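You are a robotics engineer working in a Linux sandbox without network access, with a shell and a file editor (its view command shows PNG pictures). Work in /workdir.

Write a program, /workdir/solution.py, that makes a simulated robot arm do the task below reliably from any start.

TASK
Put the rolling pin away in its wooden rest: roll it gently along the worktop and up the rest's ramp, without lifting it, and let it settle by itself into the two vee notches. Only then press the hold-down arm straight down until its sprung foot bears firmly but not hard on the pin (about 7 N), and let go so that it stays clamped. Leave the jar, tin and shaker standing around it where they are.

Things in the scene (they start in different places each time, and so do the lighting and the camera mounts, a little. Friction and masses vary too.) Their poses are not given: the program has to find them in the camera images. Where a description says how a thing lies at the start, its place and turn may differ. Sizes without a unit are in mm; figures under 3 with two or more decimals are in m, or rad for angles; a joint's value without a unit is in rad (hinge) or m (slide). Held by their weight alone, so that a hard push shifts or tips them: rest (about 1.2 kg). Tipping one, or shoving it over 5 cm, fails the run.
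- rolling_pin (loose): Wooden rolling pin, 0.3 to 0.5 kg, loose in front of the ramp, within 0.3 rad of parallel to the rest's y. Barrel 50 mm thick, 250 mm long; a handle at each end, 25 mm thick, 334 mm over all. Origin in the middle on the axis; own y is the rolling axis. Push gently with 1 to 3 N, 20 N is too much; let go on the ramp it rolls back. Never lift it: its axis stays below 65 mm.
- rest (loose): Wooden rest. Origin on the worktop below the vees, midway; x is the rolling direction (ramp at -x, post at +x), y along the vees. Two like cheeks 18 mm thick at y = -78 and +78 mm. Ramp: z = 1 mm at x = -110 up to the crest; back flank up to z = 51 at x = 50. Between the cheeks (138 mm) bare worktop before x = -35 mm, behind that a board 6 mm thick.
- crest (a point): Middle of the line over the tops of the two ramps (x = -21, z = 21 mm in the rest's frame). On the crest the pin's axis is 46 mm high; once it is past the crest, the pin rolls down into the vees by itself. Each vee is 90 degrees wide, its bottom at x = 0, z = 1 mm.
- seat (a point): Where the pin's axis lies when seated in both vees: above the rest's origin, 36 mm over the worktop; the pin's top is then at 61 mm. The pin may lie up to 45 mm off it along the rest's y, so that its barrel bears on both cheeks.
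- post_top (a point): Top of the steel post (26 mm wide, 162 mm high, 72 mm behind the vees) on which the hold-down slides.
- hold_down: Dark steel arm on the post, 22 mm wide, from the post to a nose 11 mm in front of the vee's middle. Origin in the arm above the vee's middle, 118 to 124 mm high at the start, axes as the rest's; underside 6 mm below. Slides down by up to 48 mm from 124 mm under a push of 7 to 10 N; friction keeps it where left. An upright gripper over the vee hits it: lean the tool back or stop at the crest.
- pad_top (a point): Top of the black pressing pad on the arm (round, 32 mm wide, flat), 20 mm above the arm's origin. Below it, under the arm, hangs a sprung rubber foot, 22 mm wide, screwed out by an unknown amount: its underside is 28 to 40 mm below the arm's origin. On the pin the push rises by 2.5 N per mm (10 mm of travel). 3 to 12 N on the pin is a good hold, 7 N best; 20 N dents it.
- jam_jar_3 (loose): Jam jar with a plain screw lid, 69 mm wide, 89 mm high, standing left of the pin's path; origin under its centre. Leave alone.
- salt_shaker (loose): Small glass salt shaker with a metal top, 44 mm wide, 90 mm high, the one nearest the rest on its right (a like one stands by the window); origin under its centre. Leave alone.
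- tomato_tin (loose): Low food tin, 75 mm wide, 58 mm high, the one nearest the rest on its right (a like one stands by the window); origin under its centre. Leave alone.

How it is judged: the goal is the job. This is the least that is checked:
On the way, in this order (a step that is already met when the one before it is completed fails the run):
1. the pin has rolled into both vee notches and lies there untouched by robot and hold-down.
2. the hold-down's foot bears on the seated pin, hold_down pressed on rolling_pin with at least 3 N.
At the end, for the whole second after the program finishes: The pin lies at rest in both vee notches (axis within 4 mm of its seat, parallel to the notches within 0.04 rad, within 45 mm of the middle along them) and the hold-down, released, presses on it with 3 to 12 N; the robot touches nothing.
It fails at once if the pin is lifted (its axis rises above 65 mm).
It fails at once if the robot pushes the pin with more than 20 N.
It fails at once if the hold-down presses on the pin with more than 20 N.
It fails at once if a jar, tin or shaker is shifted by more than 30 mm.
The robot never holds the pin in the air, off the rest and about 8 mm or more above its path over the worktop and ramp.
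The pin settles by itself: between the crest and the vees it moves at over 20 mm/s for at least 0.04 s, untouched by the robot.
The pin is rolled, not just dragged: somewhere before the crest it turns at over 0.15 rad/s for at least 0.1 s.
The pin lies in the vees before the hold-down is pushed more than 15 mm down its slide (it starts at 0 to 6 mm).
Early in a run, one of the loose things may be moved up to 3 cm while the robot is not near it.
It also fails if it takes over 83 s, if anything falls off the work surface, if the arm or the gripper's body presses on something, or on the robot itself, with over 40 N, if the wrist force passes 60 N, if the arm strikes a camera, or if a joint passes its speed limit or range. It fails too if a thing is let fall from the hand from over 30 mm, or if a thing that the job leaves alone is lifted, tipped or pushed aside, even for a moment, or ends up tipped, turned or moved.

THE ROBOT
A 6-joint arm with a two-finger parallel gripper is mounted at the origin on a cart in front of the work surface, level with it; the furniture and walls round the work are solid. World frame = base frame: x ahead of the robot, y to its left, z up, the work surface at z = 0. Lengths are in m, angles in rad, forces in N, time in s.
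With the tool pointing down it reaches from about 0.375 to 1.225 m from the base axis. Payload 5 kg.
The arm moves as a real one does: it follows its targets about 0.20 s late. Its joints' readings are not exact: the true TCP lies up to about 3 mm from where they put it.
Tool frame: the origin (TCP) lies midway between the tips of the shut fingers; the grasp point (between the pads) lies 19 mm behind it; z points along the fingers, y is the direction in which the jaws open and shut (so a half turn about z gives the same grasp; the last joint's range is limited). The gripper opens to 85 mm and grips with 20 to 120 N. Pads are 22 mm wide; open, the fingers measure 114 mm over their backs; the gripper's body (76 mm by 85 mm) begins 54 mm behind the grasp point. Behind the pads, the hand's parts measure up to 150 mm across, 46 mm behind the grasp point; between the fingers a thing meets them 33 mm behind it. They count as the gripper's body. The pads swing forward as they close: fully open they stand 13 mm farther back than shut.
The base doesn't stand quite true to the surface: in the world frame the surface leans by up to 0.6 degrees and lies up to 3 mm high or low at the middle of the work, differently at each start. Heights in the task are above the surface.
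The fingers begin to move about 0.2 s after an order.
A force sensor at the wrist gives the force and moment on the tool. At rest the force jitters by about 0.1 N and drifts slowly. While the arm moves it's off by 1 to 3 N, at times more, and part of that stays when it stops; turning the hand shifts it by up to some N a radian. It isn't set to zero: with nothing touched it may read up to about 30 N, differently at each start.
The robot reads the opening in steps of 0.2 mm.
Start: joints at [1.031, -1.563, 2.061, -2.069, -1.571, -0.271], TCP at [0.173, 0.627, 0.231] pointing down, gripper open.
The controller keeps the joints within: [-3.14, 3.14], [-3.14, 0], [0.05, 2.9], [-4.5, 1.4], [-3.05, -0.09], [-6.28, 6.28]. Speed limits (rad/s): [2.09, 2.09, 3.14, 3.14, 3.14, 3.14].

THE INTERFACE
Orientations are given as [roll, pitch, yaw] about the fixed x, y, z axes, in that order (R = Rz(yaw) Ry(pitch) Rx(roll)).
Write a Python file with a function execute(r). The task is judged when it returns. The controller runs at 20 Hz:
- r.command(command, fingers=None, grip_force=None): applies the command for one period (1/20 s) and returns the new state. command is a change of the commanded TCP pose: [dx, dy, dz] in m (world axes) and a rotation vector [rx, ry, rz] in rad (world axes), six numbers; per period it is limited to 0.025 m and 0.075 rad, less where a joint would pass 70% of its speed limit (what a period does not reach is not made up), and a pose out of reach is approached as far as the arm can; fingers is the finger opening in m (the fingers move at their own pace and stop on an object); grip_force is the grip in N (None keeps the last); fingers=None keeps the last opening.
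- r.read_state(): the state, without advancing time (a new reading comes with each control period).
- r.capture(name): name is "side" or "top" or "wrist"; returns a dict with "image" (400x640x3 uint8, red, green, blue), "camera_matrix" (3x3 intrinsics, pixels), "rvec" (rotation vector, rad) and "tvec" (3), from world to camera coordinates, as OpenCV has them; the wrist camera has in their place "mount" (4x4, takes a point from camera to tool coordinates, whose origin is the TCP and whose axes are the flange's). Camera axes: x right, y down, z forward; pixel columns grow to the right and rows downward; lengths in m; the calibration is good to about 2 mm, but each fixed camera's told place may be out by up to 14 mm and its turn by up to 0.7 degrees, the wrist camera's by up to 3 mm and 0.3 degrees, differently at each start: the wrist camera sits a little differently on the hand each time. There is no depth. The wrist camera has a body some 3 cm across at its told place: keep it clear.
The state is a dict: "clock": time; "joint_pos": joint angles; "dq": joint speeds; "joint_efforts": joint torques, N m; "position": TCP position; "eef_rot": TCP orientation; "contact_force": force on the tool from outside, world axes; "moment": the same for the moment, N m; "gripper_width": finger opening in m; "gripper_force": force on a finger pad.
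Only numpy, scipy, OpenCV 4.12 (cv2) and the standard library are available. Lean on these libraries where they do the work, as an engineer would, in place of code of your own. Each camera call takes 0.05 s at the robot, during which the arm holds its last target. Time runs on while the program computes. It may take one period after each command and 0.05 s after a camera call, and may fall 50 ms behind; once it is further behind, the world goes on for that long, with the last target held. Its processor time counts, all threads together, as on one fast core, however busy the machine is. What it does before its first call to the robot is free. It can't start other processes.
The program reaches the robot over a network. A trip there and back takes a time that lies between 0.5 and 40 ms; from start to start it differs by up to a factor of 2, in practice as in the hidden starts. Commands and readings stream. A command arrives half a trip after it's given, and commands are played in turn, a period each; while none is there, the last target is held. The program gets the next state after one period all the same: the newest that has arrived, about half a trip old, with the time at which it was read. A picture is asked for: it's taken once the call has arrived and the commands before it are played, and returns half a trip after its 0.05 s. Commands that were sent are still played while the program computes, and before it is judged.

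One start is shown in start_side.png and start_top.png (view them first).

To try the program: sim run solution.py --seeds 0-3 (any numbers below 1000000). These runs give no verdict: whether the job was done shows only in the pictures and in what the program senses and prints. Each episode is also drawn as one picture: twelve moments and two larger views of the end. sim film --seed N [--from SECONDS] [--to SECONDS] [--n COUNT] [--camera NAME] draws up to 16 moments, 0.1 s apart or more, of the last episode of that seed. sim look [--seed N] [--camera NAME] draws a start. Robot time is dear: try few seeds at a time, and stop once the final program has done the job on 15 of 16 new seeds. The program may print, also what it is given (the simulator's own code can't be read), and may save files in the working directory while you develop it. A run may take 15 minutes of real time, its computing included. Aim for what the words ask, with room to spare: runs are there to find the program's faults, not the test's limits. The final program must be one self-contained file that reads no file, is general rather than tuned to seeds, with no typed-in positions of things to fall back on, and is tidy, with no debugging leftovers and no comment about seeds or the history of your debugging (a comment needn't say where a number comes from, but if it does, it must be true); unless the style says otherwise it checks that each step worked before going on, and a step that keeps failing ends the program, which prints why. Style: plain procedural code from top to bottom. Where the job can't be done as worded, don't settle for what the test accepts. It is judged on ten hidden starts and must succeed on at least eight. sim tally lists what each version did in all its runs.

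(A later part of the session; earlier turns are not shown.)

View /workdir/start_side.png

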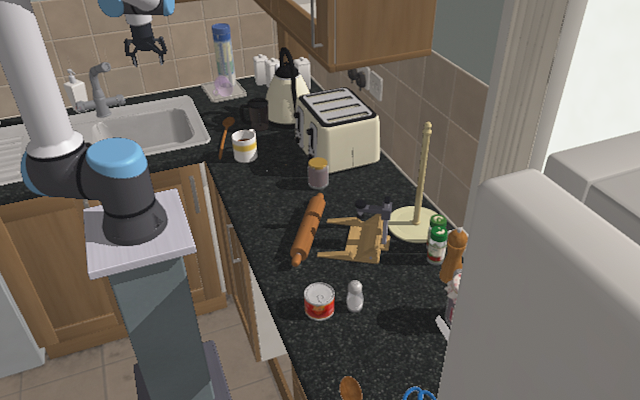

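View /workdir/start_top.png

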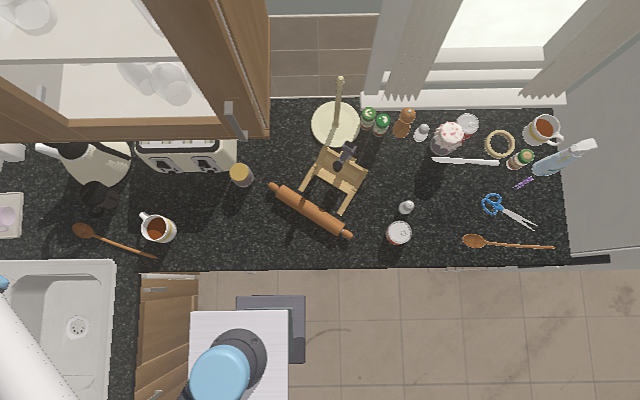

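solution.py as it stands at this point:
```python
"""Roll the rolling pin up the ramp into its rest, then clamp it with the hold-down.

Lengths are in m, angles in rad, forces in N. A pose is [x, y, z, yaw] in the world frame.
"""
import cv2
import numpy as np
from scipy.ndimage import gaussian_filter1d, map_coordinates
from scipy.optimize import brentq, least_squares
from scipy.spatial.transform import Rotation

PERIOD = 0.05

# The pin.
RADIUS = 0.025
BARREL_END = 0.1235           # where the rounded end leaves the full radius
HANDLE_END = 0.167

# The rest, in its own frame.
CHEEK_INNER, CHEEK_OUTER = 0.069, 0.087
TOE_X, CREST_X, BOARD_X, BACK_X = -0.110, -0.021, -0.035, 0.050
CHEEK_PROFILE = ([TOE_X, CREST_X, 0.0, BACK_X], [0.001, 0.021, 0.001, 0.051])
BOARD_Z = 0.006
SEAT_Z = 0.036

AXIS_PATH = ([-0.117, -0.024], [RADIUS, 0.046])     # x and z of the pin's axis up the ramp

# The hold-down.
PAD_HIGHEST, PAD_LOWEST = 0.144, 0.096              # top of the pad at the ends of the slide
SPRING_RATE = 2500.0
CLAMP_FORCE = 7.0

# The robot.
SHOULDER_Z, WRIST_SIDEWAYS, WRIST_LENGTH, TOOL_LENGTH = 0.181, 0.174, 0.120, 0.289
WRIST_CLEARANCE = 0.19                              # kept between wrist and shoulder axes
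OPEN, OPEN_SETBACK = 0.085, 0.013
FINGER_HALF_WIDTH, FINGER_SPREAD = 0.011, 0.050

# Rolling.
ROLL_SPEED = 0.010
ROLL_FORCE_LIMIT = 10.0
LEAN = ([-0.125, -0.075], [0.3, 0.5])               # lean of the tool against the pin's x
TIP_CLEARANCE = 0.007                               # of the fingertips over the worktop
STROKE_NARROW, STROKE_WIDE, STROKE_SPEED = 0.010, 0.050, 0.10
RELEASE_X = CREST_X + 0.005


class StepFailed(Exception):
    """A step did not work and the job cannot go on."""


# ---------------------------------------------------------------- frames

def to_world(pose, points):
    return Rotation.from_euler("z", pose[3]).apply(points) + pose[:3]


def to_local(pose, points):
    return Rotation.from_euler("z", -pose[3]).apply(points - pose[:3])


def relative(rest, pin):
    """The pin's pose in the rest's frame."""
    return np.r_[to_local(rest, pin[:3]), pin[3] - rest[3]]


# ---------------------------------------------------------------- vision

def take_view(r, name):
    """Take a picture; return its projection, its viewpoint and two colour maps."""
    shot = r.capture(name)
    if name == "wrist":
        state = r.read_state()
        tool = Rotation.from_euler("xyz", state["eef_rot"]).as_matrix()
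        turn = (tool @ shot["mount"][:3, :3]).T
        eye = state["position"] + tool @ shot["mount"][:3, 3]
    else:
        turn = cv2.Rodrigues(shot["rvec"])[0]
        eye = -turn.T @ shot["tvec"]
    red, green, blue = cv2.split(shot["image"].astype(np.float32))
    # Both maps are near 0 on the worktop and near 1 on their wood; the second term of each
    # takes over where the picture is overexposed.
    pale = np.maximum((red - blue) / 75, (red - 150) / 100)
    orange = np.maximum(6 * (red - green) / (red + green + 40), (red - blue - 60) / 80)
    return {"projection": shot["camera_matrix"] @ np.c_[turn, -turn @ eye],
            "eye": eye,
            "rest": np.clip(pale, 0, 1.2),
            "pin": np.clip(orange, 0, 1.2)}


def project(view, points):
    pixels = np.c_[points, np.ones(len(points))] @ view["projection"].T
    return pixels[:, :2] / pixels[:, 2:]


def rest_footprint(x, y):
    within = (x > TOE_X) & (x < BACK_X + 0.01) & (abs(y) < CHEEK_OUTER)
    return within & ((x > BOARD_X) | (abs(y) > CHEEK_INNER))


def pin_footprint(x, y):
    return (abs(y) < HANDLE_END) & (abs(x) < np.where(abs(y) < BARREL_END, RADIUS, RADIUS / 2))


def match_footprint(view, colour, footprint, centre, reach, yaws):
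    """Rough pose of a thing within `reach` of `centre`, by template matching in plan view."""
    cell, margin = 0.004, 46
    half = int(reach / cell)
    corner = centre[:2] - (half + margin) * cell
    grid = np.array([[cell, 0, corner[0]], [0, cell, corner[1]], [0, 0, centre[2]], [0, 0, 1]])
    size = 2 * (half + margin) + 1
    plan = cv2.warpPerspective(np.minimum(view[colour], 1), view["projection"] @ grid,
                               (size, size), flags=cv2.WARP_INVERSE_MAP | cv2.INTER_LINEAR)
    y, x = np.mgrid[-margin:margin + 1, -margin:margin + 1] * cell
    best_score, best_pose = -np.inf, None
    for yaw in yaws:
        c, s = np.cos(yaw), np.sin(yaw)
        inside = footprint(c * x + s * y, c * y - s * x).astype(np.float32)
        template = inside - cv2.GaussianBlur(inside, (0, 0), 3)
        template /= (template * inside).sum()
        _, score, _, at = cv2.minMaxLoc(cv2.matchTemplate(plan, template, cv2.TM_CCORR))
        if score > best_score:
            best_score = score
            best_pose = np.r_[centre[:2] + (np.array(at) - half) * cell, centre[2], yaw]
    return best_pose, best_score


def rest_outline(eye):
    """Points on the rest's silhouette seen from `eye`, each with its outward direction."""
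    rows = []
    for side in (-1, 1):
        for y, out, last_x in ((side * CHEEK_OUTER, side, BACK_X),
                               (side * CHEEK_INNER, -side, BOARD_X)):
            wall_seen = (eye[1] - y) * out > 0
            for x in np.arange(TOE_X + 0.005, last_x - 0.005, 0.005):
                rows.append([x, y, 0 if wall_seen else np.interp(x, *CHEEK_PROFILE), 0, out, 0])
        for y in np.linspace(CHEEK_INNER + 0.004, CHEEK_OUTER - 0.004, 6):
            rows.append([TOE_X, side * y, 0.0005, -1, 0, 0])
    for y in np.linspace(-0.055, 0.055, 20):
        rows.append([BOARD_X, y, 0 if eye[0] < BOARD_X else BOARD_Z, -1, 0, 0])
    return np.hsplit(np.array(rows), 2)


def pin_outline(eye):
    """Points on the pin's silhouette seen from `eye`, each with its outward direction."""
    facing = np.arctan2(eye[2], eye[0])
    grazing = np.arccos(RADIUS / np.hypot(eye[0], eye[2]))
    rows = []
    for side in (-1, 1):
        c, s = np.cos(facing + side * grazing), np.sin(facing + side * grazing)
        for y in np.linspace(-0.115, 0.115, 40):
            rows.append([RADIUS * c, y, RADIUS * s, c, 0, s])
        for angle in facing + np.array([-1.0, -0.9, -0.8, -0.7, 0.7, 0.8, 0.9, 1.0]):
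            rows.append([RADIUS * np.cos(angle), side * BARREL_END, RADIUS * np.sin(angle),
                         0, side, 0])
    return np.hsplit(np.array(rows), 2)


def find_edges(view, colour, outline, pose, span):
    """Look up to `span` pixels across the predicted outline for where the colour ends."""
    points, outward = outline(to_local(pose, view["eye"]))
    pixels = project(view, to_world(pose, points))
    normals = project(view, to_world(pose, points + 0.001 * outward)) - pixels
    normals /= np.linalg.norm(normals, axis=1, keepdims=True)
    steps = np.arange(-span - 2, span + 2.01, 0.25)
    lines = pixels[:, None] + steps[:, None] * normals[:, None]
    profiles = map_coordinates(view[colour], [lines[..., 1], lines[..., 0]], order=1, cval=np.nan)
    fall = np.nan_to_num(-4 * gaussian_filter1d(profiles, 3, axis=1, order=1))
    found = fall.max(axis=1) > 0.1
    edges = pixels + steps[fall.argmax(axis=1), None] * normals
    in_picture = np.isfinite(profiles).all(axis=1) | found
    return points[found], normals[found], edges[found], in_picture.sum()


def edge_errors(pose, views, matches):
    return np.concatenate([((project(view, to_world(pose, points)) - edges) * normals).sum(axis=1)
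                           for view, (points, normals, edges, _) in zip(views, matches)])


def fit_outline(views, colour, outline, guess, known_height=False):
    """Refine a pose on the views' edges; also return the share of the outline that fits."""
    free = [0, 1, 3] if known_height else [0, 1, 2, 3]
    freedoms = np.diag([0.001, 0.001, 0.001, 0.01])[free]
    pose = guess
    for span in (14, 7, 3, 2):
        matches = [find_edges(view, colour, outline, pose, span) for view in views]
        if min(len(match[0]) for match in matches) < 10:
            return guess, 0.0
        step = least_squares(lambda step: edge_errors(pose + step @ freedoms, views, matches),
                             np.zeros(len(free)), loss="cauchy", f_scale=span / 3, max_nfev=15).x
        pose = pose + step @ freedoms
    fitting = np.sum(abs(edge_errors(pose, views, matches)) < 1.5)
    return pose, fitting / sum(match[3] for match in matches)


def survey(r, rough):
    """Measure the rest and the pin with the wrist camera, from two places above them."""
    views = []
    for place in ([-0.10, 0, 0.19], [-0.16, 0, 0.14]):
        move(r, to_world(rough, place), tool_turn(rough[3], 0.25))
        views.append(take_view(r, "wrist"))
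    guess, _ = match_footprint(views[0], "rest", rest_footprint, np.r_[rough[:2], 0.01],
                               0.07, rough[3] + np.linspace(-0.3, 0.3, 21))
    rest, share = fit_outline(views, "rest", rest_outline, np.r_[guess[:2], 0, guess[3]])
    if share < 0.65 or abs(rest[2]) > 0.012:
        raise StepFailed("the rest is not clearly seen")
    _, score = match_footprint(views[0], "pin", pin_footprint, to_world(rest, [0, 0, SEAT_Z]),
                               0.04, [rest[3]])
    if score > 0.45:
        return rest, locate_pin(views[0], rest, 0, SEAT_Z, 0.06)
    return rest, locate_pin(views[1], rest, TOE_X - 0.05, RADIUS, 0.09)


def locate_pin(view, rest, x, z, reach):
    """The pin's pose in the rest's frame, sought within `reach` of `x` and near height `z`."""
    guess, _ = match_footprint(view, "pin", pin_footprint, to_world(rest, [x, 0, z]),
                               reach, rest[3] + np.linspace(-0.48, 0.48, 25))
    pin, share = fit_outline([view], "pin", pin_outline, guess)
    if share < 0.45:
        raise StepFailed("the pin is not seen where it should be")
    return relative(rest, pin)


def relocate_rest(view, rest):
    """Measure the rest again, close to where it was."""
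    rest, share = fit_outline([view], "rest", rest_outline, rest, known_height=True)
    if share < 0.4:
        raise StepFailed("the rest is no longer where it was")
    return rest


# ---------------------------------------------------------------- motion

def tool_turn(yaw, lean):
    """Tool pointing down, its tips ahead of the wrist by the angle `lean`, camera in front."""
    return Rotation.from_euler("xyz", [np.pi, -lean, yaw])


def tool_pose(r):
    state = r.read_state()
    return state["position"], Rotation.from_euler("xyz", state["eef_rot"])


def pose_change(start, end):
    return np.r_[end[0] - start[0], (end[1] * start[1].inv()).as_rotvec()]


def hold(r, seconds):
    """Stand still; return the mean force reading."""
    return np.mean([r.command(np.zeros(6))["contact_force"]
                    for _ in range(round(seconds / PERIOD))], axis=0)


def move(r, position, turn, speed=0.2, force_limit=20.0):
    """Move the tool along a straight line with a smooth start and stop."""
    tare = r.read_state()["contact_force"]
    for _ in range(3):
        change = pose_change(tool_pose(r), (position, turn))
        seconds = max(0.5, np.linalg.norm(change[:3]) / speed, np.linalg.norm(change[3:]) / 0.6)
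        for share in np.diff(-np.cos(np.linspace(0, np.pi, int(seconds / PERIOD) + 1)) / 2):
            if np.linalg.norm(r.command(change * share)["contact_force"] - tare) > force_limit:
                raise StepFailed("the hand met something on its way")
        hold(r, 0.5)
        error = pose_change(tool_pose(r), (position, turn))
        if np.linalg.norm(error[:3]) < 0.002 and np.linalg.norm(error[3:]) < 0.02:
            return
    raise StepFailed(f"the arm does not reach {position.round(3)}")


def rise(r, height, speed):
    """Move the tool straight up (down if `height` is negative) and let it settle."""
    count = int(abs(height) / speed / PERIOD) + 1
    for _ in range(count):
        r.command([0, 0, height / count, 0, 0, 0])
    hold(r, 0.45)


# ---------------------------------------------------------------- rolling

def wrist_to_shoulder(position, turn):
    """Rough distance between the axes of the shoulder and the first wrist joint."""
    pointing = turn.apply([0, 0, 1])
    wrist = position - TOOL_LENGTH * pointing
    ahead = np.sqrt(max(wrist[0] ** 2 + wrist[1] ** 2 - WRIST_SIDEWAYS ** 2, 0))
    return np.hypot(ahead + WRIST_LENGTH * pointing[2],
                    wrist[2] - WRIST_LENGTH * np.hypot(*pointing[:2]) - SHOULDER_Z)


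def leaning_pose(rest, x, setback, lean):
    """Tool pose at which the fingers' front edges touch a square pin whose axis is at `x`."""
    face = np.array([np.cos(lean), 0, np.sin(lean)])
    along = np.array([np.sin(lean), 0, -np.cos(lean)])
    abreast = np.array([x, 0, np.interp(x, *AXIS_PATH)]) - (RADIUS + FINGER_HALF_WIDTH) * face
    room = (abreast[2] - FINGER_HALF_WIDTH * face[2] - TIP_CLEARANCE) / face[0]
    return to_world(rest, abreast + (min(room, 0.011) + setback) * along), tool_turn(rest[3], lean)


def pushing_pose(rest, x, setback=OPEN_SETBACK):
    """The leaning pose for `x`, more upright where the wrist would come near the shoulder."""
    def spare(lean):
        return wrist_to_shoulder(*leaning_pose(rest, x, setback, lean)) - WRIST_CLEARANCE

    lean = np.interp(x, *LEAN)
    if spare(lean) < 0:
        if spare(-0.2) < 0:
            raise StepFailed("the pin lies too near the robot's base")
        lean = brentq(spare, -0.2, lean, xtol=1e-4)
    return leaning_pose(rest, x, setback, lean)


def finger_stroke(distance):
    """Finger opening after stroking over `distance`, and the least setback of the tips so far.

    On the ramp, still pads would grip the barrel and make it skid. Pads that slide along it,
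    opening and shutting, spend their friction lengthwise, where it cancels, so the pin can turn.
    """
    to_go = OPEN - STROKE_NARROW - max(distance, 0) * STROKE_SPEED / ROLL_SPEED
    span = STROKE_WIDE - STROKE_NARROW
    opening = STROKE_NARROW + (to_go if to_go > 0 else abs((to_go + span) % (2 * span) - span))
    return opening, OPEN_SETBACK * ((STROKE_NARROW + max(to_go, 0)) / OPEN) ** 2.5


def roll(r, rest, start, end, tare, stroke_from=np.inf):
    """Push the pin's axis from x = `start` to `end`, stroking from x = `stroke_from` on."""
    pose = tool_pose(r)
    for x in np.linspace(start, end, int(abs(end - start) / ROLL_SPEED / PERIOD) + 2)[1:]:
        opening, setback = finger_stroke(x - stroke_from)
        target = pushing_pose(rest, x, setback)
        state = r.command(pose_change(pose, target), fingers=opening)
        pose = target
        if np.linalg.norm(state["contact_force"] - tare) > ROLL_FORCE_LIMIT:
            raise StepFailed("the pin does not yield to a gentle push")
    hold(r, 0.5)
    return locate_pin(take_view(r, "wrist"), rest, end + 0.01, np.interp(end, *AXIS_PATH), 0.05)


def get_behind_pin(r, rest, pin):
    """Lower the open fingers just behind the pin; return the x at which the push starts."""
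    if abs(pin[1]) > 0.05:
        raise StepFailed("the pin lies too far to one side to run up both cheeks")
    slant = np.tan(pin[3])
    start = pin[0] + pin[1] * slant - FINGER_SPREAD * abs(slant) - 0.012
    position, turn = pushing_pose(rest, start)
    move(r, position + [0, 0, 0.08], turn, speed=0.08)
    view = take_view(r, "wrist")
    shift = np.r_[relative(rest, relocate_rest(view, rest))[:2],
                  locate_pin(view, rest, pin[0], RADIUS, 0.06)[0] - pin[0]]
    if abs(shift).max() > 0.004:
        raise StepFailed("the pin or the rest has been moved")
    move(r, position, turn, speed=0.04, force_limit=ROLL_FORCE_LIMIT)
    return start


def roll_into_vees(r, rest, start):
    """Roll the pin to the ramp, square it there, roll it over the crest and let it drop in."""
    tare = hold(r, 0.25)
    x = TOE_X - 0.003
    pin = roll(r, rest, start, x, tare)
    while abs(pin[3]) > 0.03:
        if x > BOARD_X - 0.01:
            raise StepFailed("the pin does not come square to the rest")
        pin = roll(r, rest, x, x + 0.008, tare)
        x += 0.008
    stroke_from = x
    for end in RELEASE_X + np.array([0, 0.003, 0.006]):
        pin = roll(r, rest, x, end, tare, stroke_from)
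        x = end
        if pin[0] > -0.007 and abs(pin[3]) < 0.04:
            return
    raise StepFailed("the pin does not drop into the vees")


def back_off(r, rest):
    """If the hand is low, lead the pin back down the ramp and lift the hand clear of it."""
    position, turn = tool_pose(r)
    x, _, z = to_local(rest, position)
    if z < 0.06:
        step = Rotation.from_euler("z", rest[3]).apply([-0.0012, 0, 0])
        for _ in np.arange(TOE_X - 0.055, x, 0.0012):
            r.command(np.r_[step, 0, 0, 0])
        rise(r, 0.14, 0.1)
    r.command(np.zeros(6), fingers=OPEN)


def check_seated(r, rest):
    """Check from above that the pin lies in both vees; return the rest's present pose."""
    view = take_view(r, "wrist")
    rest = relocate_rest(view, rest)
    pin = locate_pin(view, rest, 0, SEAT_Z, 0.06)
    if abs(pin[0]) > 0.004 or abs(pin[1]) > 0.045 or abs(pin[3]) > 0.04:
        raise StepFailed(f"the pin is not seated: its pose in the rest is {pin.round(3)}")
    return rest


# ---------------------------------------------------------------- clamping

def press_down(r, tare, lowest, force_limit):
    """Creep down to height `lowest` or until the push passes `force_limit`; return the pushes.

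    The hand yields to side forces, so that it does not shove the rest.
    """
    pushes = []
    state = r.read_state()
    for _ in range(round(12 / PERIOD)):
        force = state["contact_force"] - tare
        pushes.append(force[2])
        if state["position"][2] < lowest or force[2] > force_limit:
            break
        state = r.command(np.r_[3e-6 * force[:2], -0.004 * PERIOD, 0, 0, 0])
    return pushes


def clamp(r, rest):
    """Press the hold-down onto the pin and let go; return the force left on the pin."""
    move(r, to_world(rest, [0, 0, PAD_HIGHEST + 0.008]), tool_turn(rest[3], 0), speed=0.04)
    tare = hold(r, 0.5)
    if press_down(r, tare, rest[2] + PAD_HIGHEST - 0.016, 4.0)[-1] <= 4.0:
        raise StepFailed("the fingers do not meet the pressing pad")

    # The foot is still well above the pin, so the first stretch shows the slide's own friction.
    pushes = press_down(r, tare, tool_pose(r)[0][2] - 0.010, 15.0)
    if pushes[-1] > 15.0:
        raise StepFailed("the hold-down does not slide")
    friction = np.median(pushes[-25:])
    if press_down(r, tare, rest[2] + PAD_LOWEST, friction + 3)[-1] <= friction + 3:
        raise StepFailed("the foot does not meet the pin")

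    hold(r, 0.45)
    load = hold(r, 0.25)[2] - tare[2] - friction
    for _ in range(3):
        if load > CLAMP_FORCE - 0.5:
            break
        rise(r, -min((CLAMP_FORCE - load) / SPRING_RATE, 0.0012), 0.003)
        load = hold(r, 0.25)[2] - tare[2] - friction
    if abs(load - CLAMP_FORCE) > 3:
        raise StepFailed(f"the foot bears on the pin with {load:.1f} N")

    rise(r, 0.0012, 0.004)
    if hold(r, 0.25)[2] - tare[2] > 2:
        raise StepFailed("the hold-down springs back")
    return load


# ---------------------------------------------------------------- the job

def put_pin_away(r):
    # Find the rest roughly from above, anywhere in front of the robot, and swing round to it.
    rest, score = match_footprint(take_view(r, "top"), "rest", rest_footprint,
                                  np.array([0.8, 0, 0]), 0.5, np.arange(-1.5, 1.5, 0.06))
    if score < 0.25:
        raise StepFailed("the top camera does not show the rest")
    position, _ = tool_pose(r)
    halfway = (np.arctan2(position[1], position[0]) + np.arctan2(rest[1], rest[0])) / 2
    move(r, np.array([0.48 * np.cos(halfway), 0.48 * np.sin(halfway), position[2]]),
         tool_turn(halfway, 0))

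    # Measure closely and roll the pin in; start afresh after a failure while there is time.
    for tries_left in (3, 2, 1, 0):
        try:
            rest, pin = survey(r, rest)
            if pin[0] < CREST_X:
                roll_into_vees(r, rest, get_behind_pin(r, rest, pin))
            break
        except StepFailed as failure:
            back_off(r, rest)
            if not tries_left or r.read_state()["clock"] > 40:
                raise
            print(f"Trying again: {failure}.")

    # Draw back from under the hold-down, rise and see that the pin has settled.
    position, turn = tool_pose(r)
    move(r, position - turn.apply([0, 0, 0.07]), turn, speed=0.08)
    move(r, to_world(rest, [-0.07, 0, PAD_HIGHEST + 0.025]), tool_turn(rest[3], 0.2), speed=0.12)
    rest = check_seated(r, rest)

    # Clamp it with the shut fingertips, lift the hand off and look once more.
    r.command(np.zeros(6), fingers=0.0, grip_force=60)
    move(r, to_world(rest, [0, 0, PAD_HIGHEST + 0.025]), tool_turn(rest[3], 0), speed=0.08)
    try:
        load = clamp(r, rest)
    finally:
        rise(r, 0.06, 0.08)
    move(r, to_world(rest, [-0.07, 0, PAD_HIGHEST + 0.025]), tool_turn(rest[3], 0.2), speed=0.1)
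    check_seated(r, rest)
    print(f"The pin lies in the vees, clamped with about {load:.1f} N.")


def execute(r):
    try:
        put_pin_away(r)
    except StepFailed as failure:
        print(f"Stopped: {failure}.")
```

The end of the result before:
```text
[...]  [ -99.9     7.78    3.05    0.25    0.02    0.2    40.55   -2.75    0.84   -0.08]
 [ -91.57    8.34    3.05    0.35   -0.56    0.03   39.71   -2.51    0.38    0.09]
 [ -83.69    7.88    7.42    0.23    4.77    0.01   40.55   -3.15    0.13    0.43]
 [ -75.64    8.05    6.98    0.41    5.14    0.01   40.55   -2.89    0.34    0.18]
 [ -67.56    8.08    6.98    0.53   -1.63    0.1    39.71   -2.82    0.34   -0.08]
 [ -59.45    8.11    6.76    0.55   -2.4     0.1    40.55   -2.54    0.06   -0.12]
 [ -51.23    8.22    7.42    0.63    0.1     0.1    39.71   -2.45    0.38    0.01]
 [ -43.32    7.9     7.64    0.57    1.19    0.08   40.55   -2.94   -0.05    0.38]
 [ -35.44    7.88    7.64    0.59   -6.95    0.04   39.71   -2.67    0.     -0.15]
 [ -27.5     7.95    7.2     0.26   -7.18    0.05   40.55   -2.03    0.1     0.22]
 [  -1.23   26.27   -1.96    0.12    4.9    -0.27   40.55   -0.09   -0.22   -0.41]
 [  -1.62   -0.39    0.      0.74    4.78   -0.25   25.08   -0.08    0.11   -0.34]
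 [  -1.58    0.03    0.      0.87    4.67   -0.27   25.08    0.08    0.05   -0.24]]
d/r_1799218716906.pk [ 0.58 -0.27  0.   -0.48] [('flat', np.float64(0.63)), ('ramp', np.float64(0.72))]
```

```bash
cd /workdir; sed -i 's/\["clock"\] > 40/["clock"] > 50/' solution.py; cat > creep.py <<'E'
_cl=clamp
def clamp(r,rest):
    o=_cl(r,rest);C=[s for p,s in r.L if p=='clamp'];t=C[0]['contact_force']
    print('side trace',[round(float(np.linalg.norm((s['contact_force']-t)[:2])),1) for s in C[::14]],'friction',round(max(s['contact_force'][2] for s in C)-t[2]-o,1))
    for w in (0,4):
        f=hold(r,w+.2)
        for i in range(120):
            s=r.command([0,0,-.00003,0,0,0])
            if s['contact_force'][2]-f[2]>1.5:break
        print('retouch',s['clock'],(s['position'][2]-min(c['position'][2] for c in C))*1e3);rise(r,.001,.004)
    return o
EVERY=0
E
cat solution.py wrap.py creep.py > dev.py; sim run dev.py --seeds 21; sim run dev.py --seeds 18; sim film --seed 18 --from 12 --to 34 --n 16 --camera wrist
```

```text
seed 21: ran (57.94 s, 0.24 s of it while the program computed)
  peaks (forces smoothed over 0.04 s; joint_speed as a share of its limit): {'wrist_N': 16.83, 'joint_speed': 0.46}
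  printed:
    locate_pin [-0.1627 -0.0155  0.0243 -0.025 ]
    locate_pin [-0.163  -0.0159  0.0243 -0.0234]
    locate_pin [-0.1133 -0.034   0.0247 -0.002 ]
    locate_pin [-0.0004 -0.0035  0.0341  0.0026]
    locate_pin [ 0.0003 -0.0032  0.0349  0.0048]
    side trace [0.0, 0.1, 0.1, 0.1, 0.2, 0.1, 0.4, 0.3, 5.2, 4.0, 2.8, 2.1, 1.4, 1.3, 1.0, 2.6, 3.7, 4.8, 2.3, 0.3] friction 9.4
    retouch 46.7 0.21807911675603142
    retouch 53.3 0.2154437374287388
    locate_pin [ 0.0005 -0.0034  0.0349  0.0006]
    The pin lies in the vees, clamped with about 6.8 N.
    shares [1.0, 0.94, 1.0, 1.0, 0.89, 0.92, 0.79, 0.92, 0.83, 0.94] top (array([ 0.548, -0.292,  0.   , -0.54 ]), 0.48863786458969116)
    rest [ 0.5314 -0.3051  0.0043 -0.5634] [array([ 0.0002, -0.0002,  0.    , -0.0003])]
    pin at t=0 [-0.1662 -0.013   0.015  -0.06  ]
    roll maxF 2.2 side 2.1; clamp maxF 16.9 side 5.8; elbow 2.83
seed 21 drawn, picture: /workdir/pics/film_11_21.png
1 run
seed 18: ran (59.38 s, 0.32 s of it while the program computed)
  peaks (forces smoothed over 0.04 s; joint_speed as a share of its limit): {'wrist_N': 16.37, 'joint_speed': 0.49}
  printed:
    locate_pin [-0.1559  0.0029  0.0233 -0.2632]
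    locate_pin [-0.1559  0.0027  0.0234 -0.2651]
    locate_pin [-0.1159 -0.0105  0.0235 -0.0016]
    locate_pin [-0.0003  0.0024  0.0328  0.0005]
    locate_pin [-0.      0.0021  0.0359 -0.0013]
    side trace [0.0, 0.4, 0.3, 0.4, 0.4, 0.4, 0.3, 0.4, 0.3, 4.9, 3.0, 2.3, 1.5, 1.2, 0.7, 0.5, 0.6, 1.9, 3.0, 3.9, 1.0] friction 9.1
    retouch 48.1083 0.2299391391089034
    retouch 54.7083 0.2440071356695911
    locate_pin [-0.0001  0.0021  0.0359 -0.0006]
    The pin lies in the vees, clamped with about 6.8 N.
    shares [0.97, 0.94, 0.83, 0.99, 0.9, 0.93, 0.83, 0.93, 0.82, 0.95] top (array([ 0.544, -0.18 ,  0.   , -0.54 ]), 0.590448260307312)
    rest [ 0.5365 -0.1918  0.0054 -0.5717] [array([0.0007, 0.0002, 0.    , 0.0018])]
    pin at t=0 [-0.1552  0.0075  0.015  -0.3   ]
    roll maxF 2.5 side 2.3; clamp maxF 16.4 side 5.8; elbow 2.83
seed 18 drawn, picture: /workdir/pics/film_12_18.png
1 run
picture: /workdir/pics/part_0_18.png
```

View /workdir/pics/film_12_18.png

View /workdir/pics/part_0_18.png

```bash
cd /workdir; cat solution.py
```

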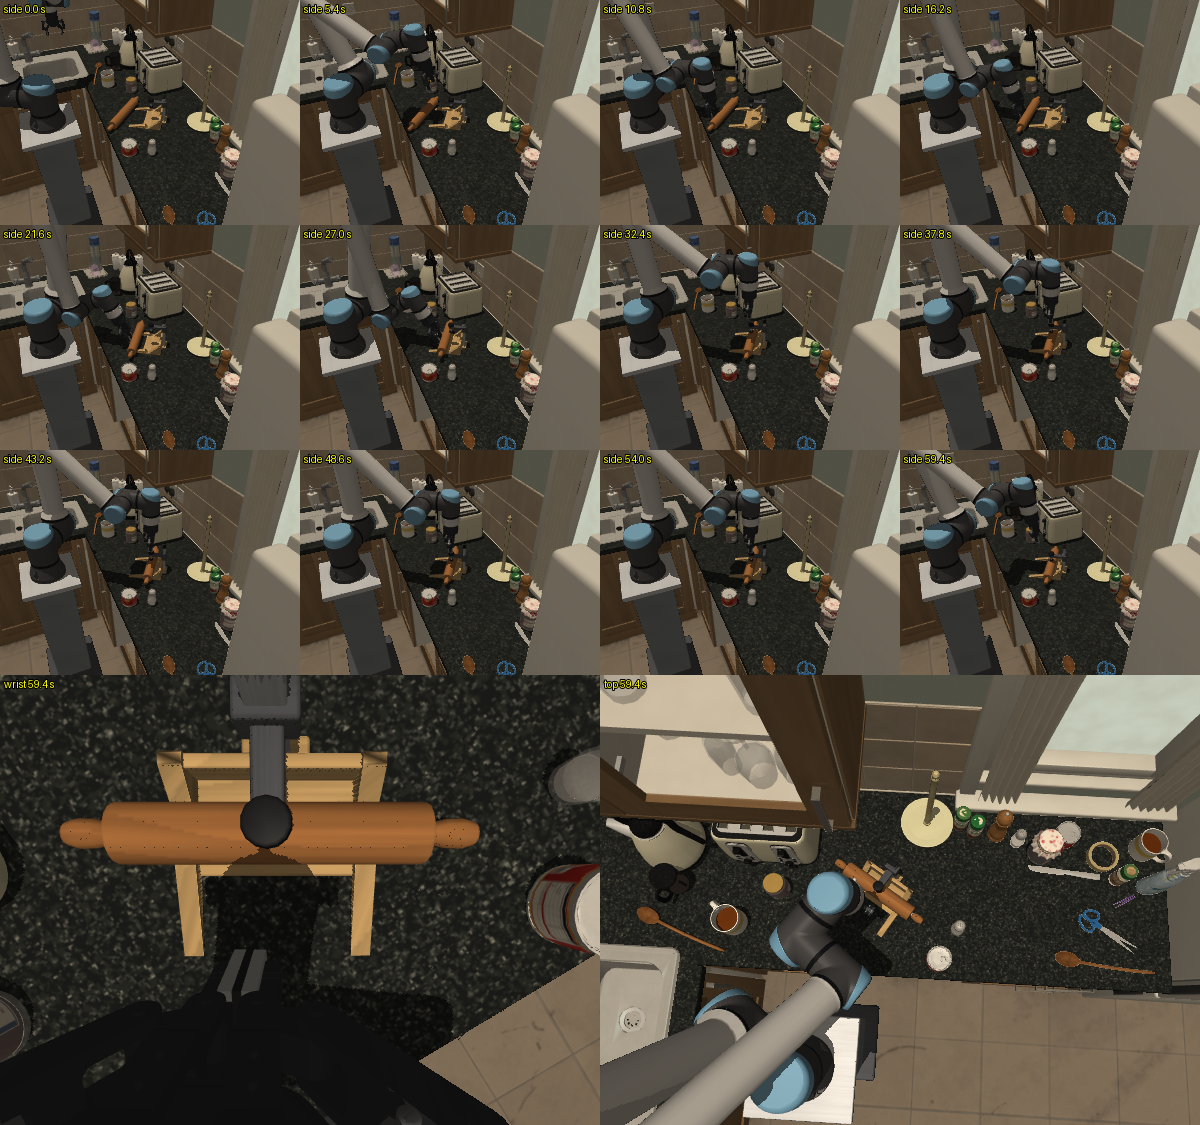

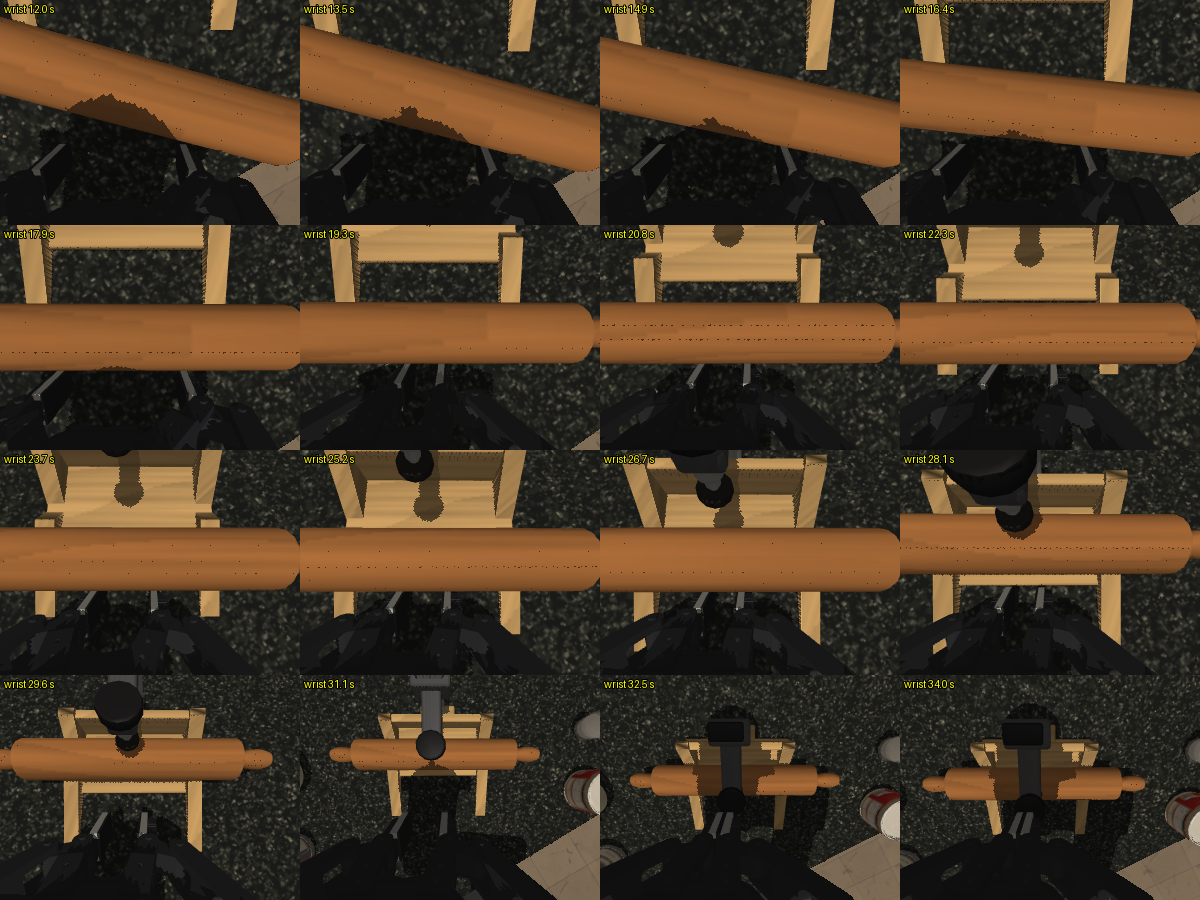

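```text
"""Roll the rolling pin up the ramp into its rest, then clamp it with the hold-down.

Lengths are in m, angles in rad, forces in N. A pose is [x, y, z, yaw] in the world frame.
"""
import cv2
import numpy as np
from scipy.ndimage import gaussian_filter1d, map_coordinates
from scipy.optimize import brentq, least_squares
from scipy.spatial.transform import Rotation

PERIOD = 0.05

# The pin.
RADIUS = 0.025
BARREL_END = 0.1235           # where the rounded end leaves the full radius
HANDLE_END = 0.167

# The rest, in its own frame.
CHEEK_INNER, CHEEK_OUTER = 0.069, 0.087
TOE_X, CREST_X, BOARD_X, BACK_X = -0.110, -0.021, -0.035, 0.050
CHEEK_PROFILE = ([TOE_X, CREST_X, 0.0, BACK_X], [0.001, 0.021, 0.001, 0.051])
BOARD_Z = 0.006
SEAT_Z = 0.036

AXIS_PATH = ([-0.117, -0.024], [RADIUS, 0.046])     # x and z of the pin's axis up the ramp

# The hold-down.
PAD_HIGHEST, PAD_LOWEST = 0.144, 0.096              # top of the pad at the ends of the slide
SPRING_RATE = 2500.0
CLAMP_FORCE = 7.0

# The robot.
SHOULDER_Z, WRIST_SIDEWAYS, WRIST_LENGTH, TOOL_LENGTH = 0.181, 0.174, 0.120, 0.289
WRIST_CLEARANCE = 0.19                              # kept between wrist and shoulder axes
OPEN, OPEN_SETBACK = 0.085, 0.013
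FINGER_HALF_WIDTH, FINGER_SPREAD = 0.011, 0.050

# Rolling.
ROLL_SPEED = 0.010
ROLL_FORCE_LIMIT = 10.0
LEAN = ([-0.125, -0.075], [0.3, 0.5])               # lean of the tool against the pin's x
TIP_CLEARANCE = 0.007                               # of the fingertips over the worktop
STROKE_NARROW, STROKE_WIDE, STROKE_SPEED = 0.010, 0.050, 0.10
RELEASE_X = CREST_X + 0.005


class StepFailed(Exception):
    """A step did not work and the job cannot go on."""


# ---------------------------------------------------------------- frames

def to_world(pose, points):
    return Rotation.from_euler("z", pose[3]).apply(points) + pose[:3]


def to_local(pose, points):
    return Rotation.from_euler("z", -pose[3]).apply(points - pose[:3])


def relative(rest, pin):
    """The pin's pose in the rest's frame."""
    return np.r_[to_local(rest, pin[:3]), pin[3] - rest[3]]


# ---------------------------------------------------------------- vision

def take_view(r, name):
    """Take a picture; return its projection, its viewpoint and two colour maps."""
    shot = r.capture(name)
    if name == "wrist":
        state = r.read_state()
        tool = Rotation.from_euler("xyz", state["eef_rot"]).as_matrix()
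        turn = (tool @ shot["mount"][:3, :3]).T
        eye = state["position"] + tool @ shot["mount"][:3, 3]
    else:
        turn = cv2.Rodrigues(shot["rvec"])[0]
        eye = -turn.T @ shot["tvec"]
    red, green, blue = cv2.split(shot["image"].astype(np.float32))
    # Both maps are near 0 on the worktop and near 1 on their wood; the second term of each
    # takes over where the picture is overexposed.
    pale = np.maximum((red - blue) / 75, (red - 150) / 100)
    orange = np.maximum(6 * (red - green) / (red + green + 40), (red - blue - 60) / 80)
    return {"projection": shot["camera_matrix"] @ np.c_[turn, -turn @ eye],
            "eye": eye,
            "rest": np.clip(pale, 0, 1.2),
            "pin": np.clip(orange, 0, 1.2)}


def project(view, points):
    pixels = np.c_[points, np.ones(len(points))] @ view["projection"].T
    return pixels[:, :2] / pixels[:, 2:]


def rest_footprint(x, y):
    within = (x > TOE_X) & (x < BACK_X + 0.01) & (abs(y) < CHEEK_OUTER)
    return within & ((x > BOARD_X) | (abs(y) > CHEEK_INNER))


def pin_footprint(x, y):
    return (abs(y) < HANDLE_END) & (abs(x) < np.where(abs(y) < BARREL_END, RADIUS, RADIUS / 2))


def match_footprint(view, colour, footprint, centre, reach, yaws):
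    """Rough pose of a thing within `reach` of `centre`, by template matching in plan view."""
    cell, margin = 0.004, 46
    half = int(reach / cell)
    corner = centre[:2] - (half + margin) * cell
    grid = np.array([[cell, 0, corner[0]], [0, cell, corner[1]], [0, 0, centre[2]], [0, 0, 1]])
    size = 2 * (half + margin) + 1
    plan = cv2.warpPerspective(np.minimum(view[colour], 1), view["projection"] @ grid,
                               (size, size), flags=cv2.WARP_INVERSE_MAP | cv2.INTER_LINEAR)
    y, x = np.mgrid[-margin:margin + 1, -margin:margin + 1] * cell
    best_score, best_pose = -np.inf, None
    for yaw in yaws:
        c, s = np.cos(yaw), np.sin(yaw)
        inside = footprint(c * x + s * y, c * y - s * x).astype(np.float32)
        template = inside - cv2.GaussianBlur(inside, (0, 0), 3)
        template /= (template * inside).sum()
        _, score, _, at = cv2.minMaxLoc(cv2.matchTemplate(plan, template, cv2.TM_CCORR))
        if score > best_score:
            best_score = score
            best_pose = np.r_[centre[:2] + (np.array(at) - half) * cell, centre[2], yaw]
    return best_pose, best_score


def rest_outline(eye):
    """Points on the rest's silhouette seen from `eye`, each with its outward direction."""
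    rows = []
    for side in (-1, 1):
        for y, out, last_x in ((side * CHEEK_OUTER, side, BACK_X),
                               (side * CHEEK_INNER, -side, BOARD_X)):
            wall_seen = (eye[1] - y) * out > 0
            for x in np.arange(TOE_X + 0.005, last_x - 0.005, 0.005):
                rows.append([x, y, 0 if wall_seen else np.interp(x, *CHEEK_PROFILE), 0, out, 0])
        for y in np.linspace(CHEEK_INNER + 0.004, CHEEK_OUTER - 0.004, 6):
            rows.append([TOE_X, side * y, 0.0005, -1, 0, 0])
    for y in np.linspace(-0.055, 0.055, 20):
        rows.append([BOARD_X, y, 0 if eye[0] < BOARD_X else BOARD_Z, -1, 0, 0])
    return np.hsplit(np.array(rows), 2)


def pin_outline(eye):
    """Points on the pin's silhouette seen from `eye`, each with its outward direction."""
    facing = np.arctan2(eye[2], eye[0])
    grazing = np.arccos(RADIUS / np.hypot(eye[0], eye[2]))
    rows = []
    for side in (-1, 1):
        c, s = np.cos(facing + side * grazing), np.sin(facing + side * grazing)
        for y in np.linspace(-0.115, 0.115, 40):
            rows.append([RADIUS * c, y, RADIUS * s, c, 0, s])
        for angle in facing + np.array([-1.0, -0.9, -0.8, -0.7, 0.7, 0.8, 0.9, 1.0]):
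            rows.append([RADIUS * np.cos(angle), side * BARREL_END, RADIUS * np.sin(angle),
                         0, side, 0])
    return np.hsplit(np.array(rows), 2)


def find_edges(view, colour, outline, pose, span):
    """Look up to `span` pixels across the predicted outline for where the colour ends."""
    points, outward = outline(to_local(pose, view["eye"]))
    pixels = project(view, to_world(pose, points))
    normals = project(view, to_world(pose, points + 0.001 * outward)) - pixels
    normals /= np.linalg.norm(normals, axis=1, keepdims=True)
    steps = np.arange(-span - 2, span + 2.01, 0.25)
    lines = pixels[:, None] + steps[:, None] * normals[:, None]
    profiles = map_coordinates(view[colour], [lines[..., 1], lines[..., 0]], order=1, cval=np.nan)
    fall = np.nan_to_num(-4 * gaussian_filter1d(profiles, 3, axis=1, order=1))
    found = fall.max(axis=1) > 0.1
    edges = pixels + steps[fall.argmax(axis=1), None] * normals
    in_picture = np.isfinite(profiles).all(axis=1) | found
    return points[found], normals[found], edges[found], in_picture.sum()


def edge_errors(pose, views, matches):
    return np.concatenate([((project(view, to_world(pose, points)) - edges) * normals).sum(axis=1)
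                           for view, (points, normals, edges, _) in zip(views, matches)])


def fit_outline(views, colour, outline, guess, known_height=False):
    """Refine a pose on the views' edges; also return the share of the outline that fits."""
    free = [0, 1, 3] if known_height else [0, 1, 2, 3]
    freedoms = np.diag([0.001, 0.001, 0.001, 0.01])[free]
    pose = guess
    for span in (14, 7, 3, 2):
        matches = [find_edges(view, colour, outline, pose, span) for view in views]
        if min(len(match[0]) for match in matches) < 10:
            return guess, 0.0
        step = least_squares(lambda step: edge_errors(pose + step @ freedoms, views, matches),
                             np.zeros(len(free)), loss="cauchy", f_scale=span / 3, max_nfev=15).x
        pose = pose + step @ freedoms
    fitting = np.sum(abs(edge_errors(pose, views, matches)) < 1.5)
    return pose, fitting / sum(match[3] for match in matches)


def survey(r, rough):
    """Measure the rest and the pin with the wrist camera, from two places above them."""
    views = []
    for place in ([-0.10, 0, 0.19], [-0.16, 0, 0.14]):
        move(r, to_world(rough, place), tool_turn(rough[3], 0.25))
        views.append(take_view(r, "wrist"))
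    guess, _ = match_footprint(views[0], "rest", rest_footprint, np.r_[rough[:2], 0.01],
                               0.07, rough[3] + np.linspace(-0.3, 0.3, 21))
    rest, share = fit_outline(views, "rest", rest_outline, np.r_[guess[:2], 0, guess[3]])
    if share < 0.65 or abs(rest[2]) > 0.012:
        raise StepFailed("the rest is not clearly seen")
    _, score = match_footprint(views[0], "pin", pin_footprint, to_world(rest, [0, 0, SEAT_Z]),
                               0.04, [rest[3]])
    if score > 0.45:
        return rest, locate_pin(views[0], rest, 0, SEAT_Z, 0.06)
    return rest, locate_pin(views[1], rest, TOE_X - 0.05, RADIUS, 0.09)


def locate_pin(view, rest, x, z, reach):
    """The pin's pose in the rest's frame, sought within `reach` of `x` and near height `z`."""
    guess, _ = match_footprint(view, "pin", pin_footprint, to_world(rest, [x, 0, z]),
                               reach, rest[3] + np.linspace(-0.48, 0.48, 25))
    pin, share = fit_outline([view], "pin", pin_outline, guess)
    if share < 0.45:
        raise StepFailed("the pin is not seen where it should be")
    return relative(rest, pin)


def relocate_rest(view, rest):
    """Measure the rest again, close to where it was."""
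    rest, share = fit_outline([view], "rest", rest_outline, rest, known_height=True)
    if share < 0.4:
        raise StepFailed("the rest is no longer where it was")
    return rest


# ---------------------------------------------------------------- motion

def tool_turn(yaw, lean):
    """Tool pointing down, its tips ahead of the wrist by the angle `lean`, camera in front."""
    return Rotation.from_euler("xyz", [np.pi, -lean, yaw])


def tool_pose(r):
    state = r.read_state()
    return state["position"], Rotation.from_euler("xyz", state["eef_rot"])


def pose_change(start, end):
    return np.r_[end[0] - start[0], (end[1] * start[1].inv()).as_rotvec()]


def hold(r, seconds):
    """Stand still; return the mean force reading."""
    return np.mean([r.command(np.zeros(6))["contact_force"]
                    for _ in range(round(seconds / PERIOD))], axis=0)


def move(r, position, turn, speed=0.2, force_limit=20.0):
    """Move the tool along a straight line with a smooth start and stop."""
    tare = r.read_state()["contact_force"]
    for _ in range(3):
        change = pose_change(tool_pose(r), (position, turn))
        seconds = max(0.5, np.linalg.norm(change[:3]) / speed, np.linalg.norm(change[3:]) / 0.6)
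        for share in np.diff(-np.cos(np.linspace(0, np.pi, int(seconds / PERIOD) + 1)) / 2):
            if np.linalg.norm(r.command(change * share)["contact_force"] - tare) > force_limit:
                raise StepFailed("the hand met something on its way")
        hold(r, 0.5)
        error = pose_change(tool_pose(r), (position, turn))
        if np.linalg.norm(error[:3]) < 0.002 and np.linalg.norm(error[3:]) < 0.02:
            return
    raise StepFailed(f"the arm does not reach {position.round(3)}")


def rise(r, height, speed):
    """Move the tool straight up (down if `height` is negative) and let it settle."""
    count = int(abs(height) / speed / PERIOD) + 1
    for _ in range(count):
        r.command([0, 0, height / count, 0, 0, 0])
    hold(r, 0.45)


# ---------------------------------------------------------------- rolling

def wrist_to_shoulder(position, turn):
    """Rough distance between the axes of the shoulder and the first wrist joint."""
    pointing = turn.apply([0, 0, 1])
    wrist = position - TOOL_LENGTH * pointing
    ahead = np.sqrt(max(wrist[0] ** 2 + wrist[1] ** 2 - WRIST_SIDEWAYS ** 2, 0))
    return np.hypot(ahead + WRIST_LENGTH * pointing[2],
                    wrist[2] - WRIST_LENGTH * np.hypot(*pointing[:2]) - SHOULDER_Z)


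def leaning_pose(rest, x, setback, lean):
    """Tool pose at which the fingers' front edges touch a square pin whose axis is at `x`."""
    face = np.array([np.cos(lean), 0, np.sin(lean)])
    along = np.array([np.sin(lean), 0, -np.cos(lean)])
    abreast = np.array([x, 0, np.interp(x, *AXIS_PATH)]) - (RADIUS + FINGER_HALF_WIDTH) * face
    room = (abreast[2] - FINGER_HALF_WIDTH * face[2] - TIP_CLEARANCE) / face[0]
    return to_world(rest, abreast + (min(room, 0.011) + setback) * along), tool_turn(rest[3], lean)


def pushing_pose(rest, x, setback=OPEN_SETBACK):
    """The leaning pose for `x`, more upright where the wrist would come near the shoulder."""
    def spare(lean):
        return wrist_to_shoulder(*leaning_pose(rest, x, setback, lean)) - WRIST_CLEARANCE

    lean = np.interp(x, *LEAN)
    if spare(lean) < 0:
        if spare(-0.2) < 0:
            raise StepFailed("the pin lies too near the robot's base")
        lean = brentq(spare, -0.2, lean, xtol=1e-4)
    return leaning_pose(rest, x, setback, lean)


def finger_stroke(distance):
    """Finger opening after stroking over `distance`, and the least setback of the tips so far.

    On the ramp, still pads would grip the barrel and make it skid. Pads that slide along it,
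    opening and shutting, spend their friction lengthwise, where it cancels, so the pin can turn.
    """
    to_go = OPEN - STROKE_NARROW - max(distance, 0) * STROKE_SPEED / ROLL_SPEED
    span = STROKE_WIDE - STROKE_NARROW
    opening = STROKE_NARROW + (to_go if to_go > 0 else abs((to_go + span) % (2 * span) - span))
    return opening, OPEN_SETBACK * ((STROKE_NARROW + max(to_go, 0)) / OPEN) ** 2.5


def roll(r, rest, start, end, tare, stroke_from=np.inf):
    """Push the pin's axis from x = `start` to `end`, stroking from x = `stroke_from` on."""
    pose = tool_pose(r)
    for x in np.linspace(start, end, int(abs(end - start) / ROLL_SPEED / PERIOD) + 2)[1:]:
        opening, setback = finger_stroke(x - stroke_from)
        target = pushing_pose(rest, x, setback)
        state = r.command(pose_change(pose, target), fingers=opening)
        pose = target
        if np.linalg.norm(state["contact_force"] - tare) > ROLL_FORCE_LIMIT:
            raise StepFailed("the pin does not yield to a gentle push")
    hold(r, 0.5)
    return locate_pin(take_view(r, "wrist"), rest, end + 0.01, np.interp(end, *AXIS_PATH), 0.05)


def get_behind_pin(r, rest, pin):
    """Lower the open fingers just behind the pin; return the x at which the push starts."""
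    if abs(pin[1]) > 0.05:
        raise StepFailed("the pin lies too far to one side to run up both cheeks")
    slant = np.tan(pin[3])
    start = pin[0] + pin[1] * slant - FINGER_SPREAD * abs(slant) - 0.012
    position, turn = pushing_pose(rest, start)
    move(r, position + [0, 0, 0.08], turn, speed=0.08)
    view = take_view(r, "wrist")
    shift = np.r_[relative(rest, relocate_rest(view, rest))[:2],
                  locate_pin(view, rest, pin[0], RADIUS, 0.06)[0] - pin[0]]
    if abs(shift).max() > 0.004:
        raise StepFailed("the pin or the rest has been moved")
    move(r, position, turn, speed=0.04, force_limit=ROLL_FORCE_LIMIT)
    return start


def roll_into_vees(r, rest, start):
    """Roll the pin to the ramp, square it there, roll it over the crest and let it drop in."""
    tare = hold(r, 0.25)
    x = TOE_X - 0.003
    pin = roll(r, rest, start, x, tare)
    while abs(pin[3]) > 0.03:
        if x > BOARD_X - 0.01:
            raise StepFailed("the pin does not come square to the rest")
        pin = roll(r, rest, x, x + 0.008, tare)
        x += 0.008
    stroke_from = x
    for end in RELEASE_X + np.array([0, 0.003, 0.006]):
        pin = roll(r, rest, x, end, tare, stroke_from)
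        x = end
        if pin[0] > -0.007 and abs(pin[3]) < 0.04:
            return
    raise StepFailed("the pin does not drop into the vees")


def back_off(r, rest):
    """If the hand is low, lead the pin back down the ramp and lift the hand clear of it."""
    position, turn = tool_pose(r)
    x, _, z = to_local(rest, position)
    if z < 0.06:
        step = Rotation.from_euler("z", rest[3]).apply([-0.0012, 0, 0])
        for _ in np.arange(TOE_X - 0.055, x, 0.0012):
            r.command(np.r_[step, 0, 0, 0])
        rise(r, 0.14, 0.1)
    r.command(np.zeros(6), fingers=OPEN)


def check_seated(r, rest):
    """Check from above that the pin lies in both vees; return the rest's present pose."""
    view = take_view(r, "wrist")
    rest = relocate_rest(view, rest)
    pin = locate_pin(view, rest, 0, SEAT_Z, 0.06)
    if abs(pin[0]) > 0.004 or abs(pin[1]) > 0.045 or abs(pin[3]) > 0.04:
        raise StepFailed(f"the pin is not seated: its pose in the rest is {pin.round(3)}")
    return rest


# ---------------------------------------------------------------- clamping

def press_down(r, tare, lowest, force_limit):
    """Creep down to height `lowest` or until the push passes `force_limit`; return the pushes.

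    The hand yields to side forces, so that it does not shove the rest.
    """
    pushes = []
    state = r.read_state()
    for _ in range(round(12 / PERIOD)):
        force = state["contact_force"] - tare
        pushes.append(force[2])
        if state["position"][2] < lowest or force[2] > force_limit:
            break
        state = r.command(np.r_[3e-6 * force[:2], -0.004 * PERIOD, 0, 0, 0])
    return pushes


def clamp(r, rest):
    """Press the hold-down onto the pin and let go; return the force left on the pin."""
    move(r, to_world(rest, [0, 0, PAD_HIGHEST + 0.008]), tool_turn(rest[3], 0), speed=0.04)
    tare = hold(r, 0.5)
    if press_down(r, tare, rest[2] + PAD_HIGHEST - 0.016, 4.0)[-1] <= 4.0:
        raise StepFailed("the fingers do not meet the pressing pad")

    # The foot is still well above the pin, so the first stretch shows the slide's own friction.
    pushes = press_down(r, tare, tool_pose(r)[0][2] - 0.010, 15.0)
    if pushes[-1] > 15.0:
        raise StepFailed("the hold-down does not slide")
    friction = np.median(pushes[-25:])
    if press_down(r, tare, rest[2] + PAD_LOWEST, friction + 3)[-1] <= friction + 3:
        raise StepFailed("the foot does not meet the pin")

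    hold(r, 0.45)
    load = hold(r, 0.25)[2] - tare[2] - friction
    for _ in range(3):
        if load > CLAMP_FORCE - 0.5:
            break
        rise(r, -min((CLAMP_FORCE - load) / SPRING_RATE, 0.0012), 0.003)
        load = hold(r, 0.25)[2] - tare[2] - friction
    if abs(load - CLAMP_FORCE) > 3:
        raise StepFailed(f"the foot bears on the pin with {load:.1f} N")

    rise(r, 0.0012, 0.004)
    if hold(r, 0.25)[2] - tare[2] > 2:
        raise StepFailed("the hold-down springs back")
    return load


# ---------------------------------------------------------------- the job

def put_pin_away(r):
    # Find the rest roughly from above, anywhere in front of the robot, and swing round to it.
    rest, score = match_footprint(take_view(r, "top"), "rest", rest_footprint,
                                  np.array([0.8, 0, 0]), 0.5, np.arange(-1.5, 1.5, 0.06))
    if score < 0.25:
        raise StepFailed("the top camera does not show the rest")
    position, _ = tool_pose(r)
    halfway = (np.arctan2(position[1], position[0]) + np.arctan2(rest[1], rest[0])) / 2
    move(r, np.array([0.48 * np.cos(halfway), 0.48 * np.sin(halfway), position[2]]),
         tool_turn(halfway, 0))

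    # Measure closely and roll the pin in; start afresh after a failure while there is time.
    for tries_left in (3, 2, 1, 0):
        try:
            rest, pin = survey(r, rest)
            if pin[0] < CREST_X:
                roll_into_vees(r, rest, get_behind_pin(r, rest, pin))
            break
        except StepFailed as failure:
            back_off(r, rest)
            if not tries_left or r.read_state()["clock"] > 50:
                raise
            print(f"Trying again: {failure}.")

    # Draw back from under the hold-down, rise and see that the pin has settled.
    position, turn = tool_pose(r)
    move(r, position - turn.apply([0, 0, 0.07]), turn, speed=0.08)
    move(r, to_world(rest, [-0.07, 0, PAD_HIGHEST + 0.025]), tool_turn(rest[3], 0.2), speed=0.12)
    rest = check_seated(r, rest)

    # Clamp it with the shut fingertips, lift the hand off and look once more.
    r.command(np.zeros(6), fingers=0.0, grip_force=60)
    move(r, to_world(rest, [0, 0, PAD_HIGHEST + 0.025]), tool_turn(rest[3], 0), speed=0.08)
    try:
        load = clamp(r, rest)
    finally:
        rise(r, 0.06, 0.08)
    move(r, to_world(rest, [-0.07, 0, PAD_HIGHEST + 0.025]), tool_turn(rest[3], 0.2), speed=0.1)
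    check_seated(r, rest)
    print(f"The pin lies in the vees, clamped with about {load:.1f} N.")


def execute(r):
    try:
        put_pin_away(r)
    except StepFailed as failure:
        print(f"Stopped: {failure}.")
```

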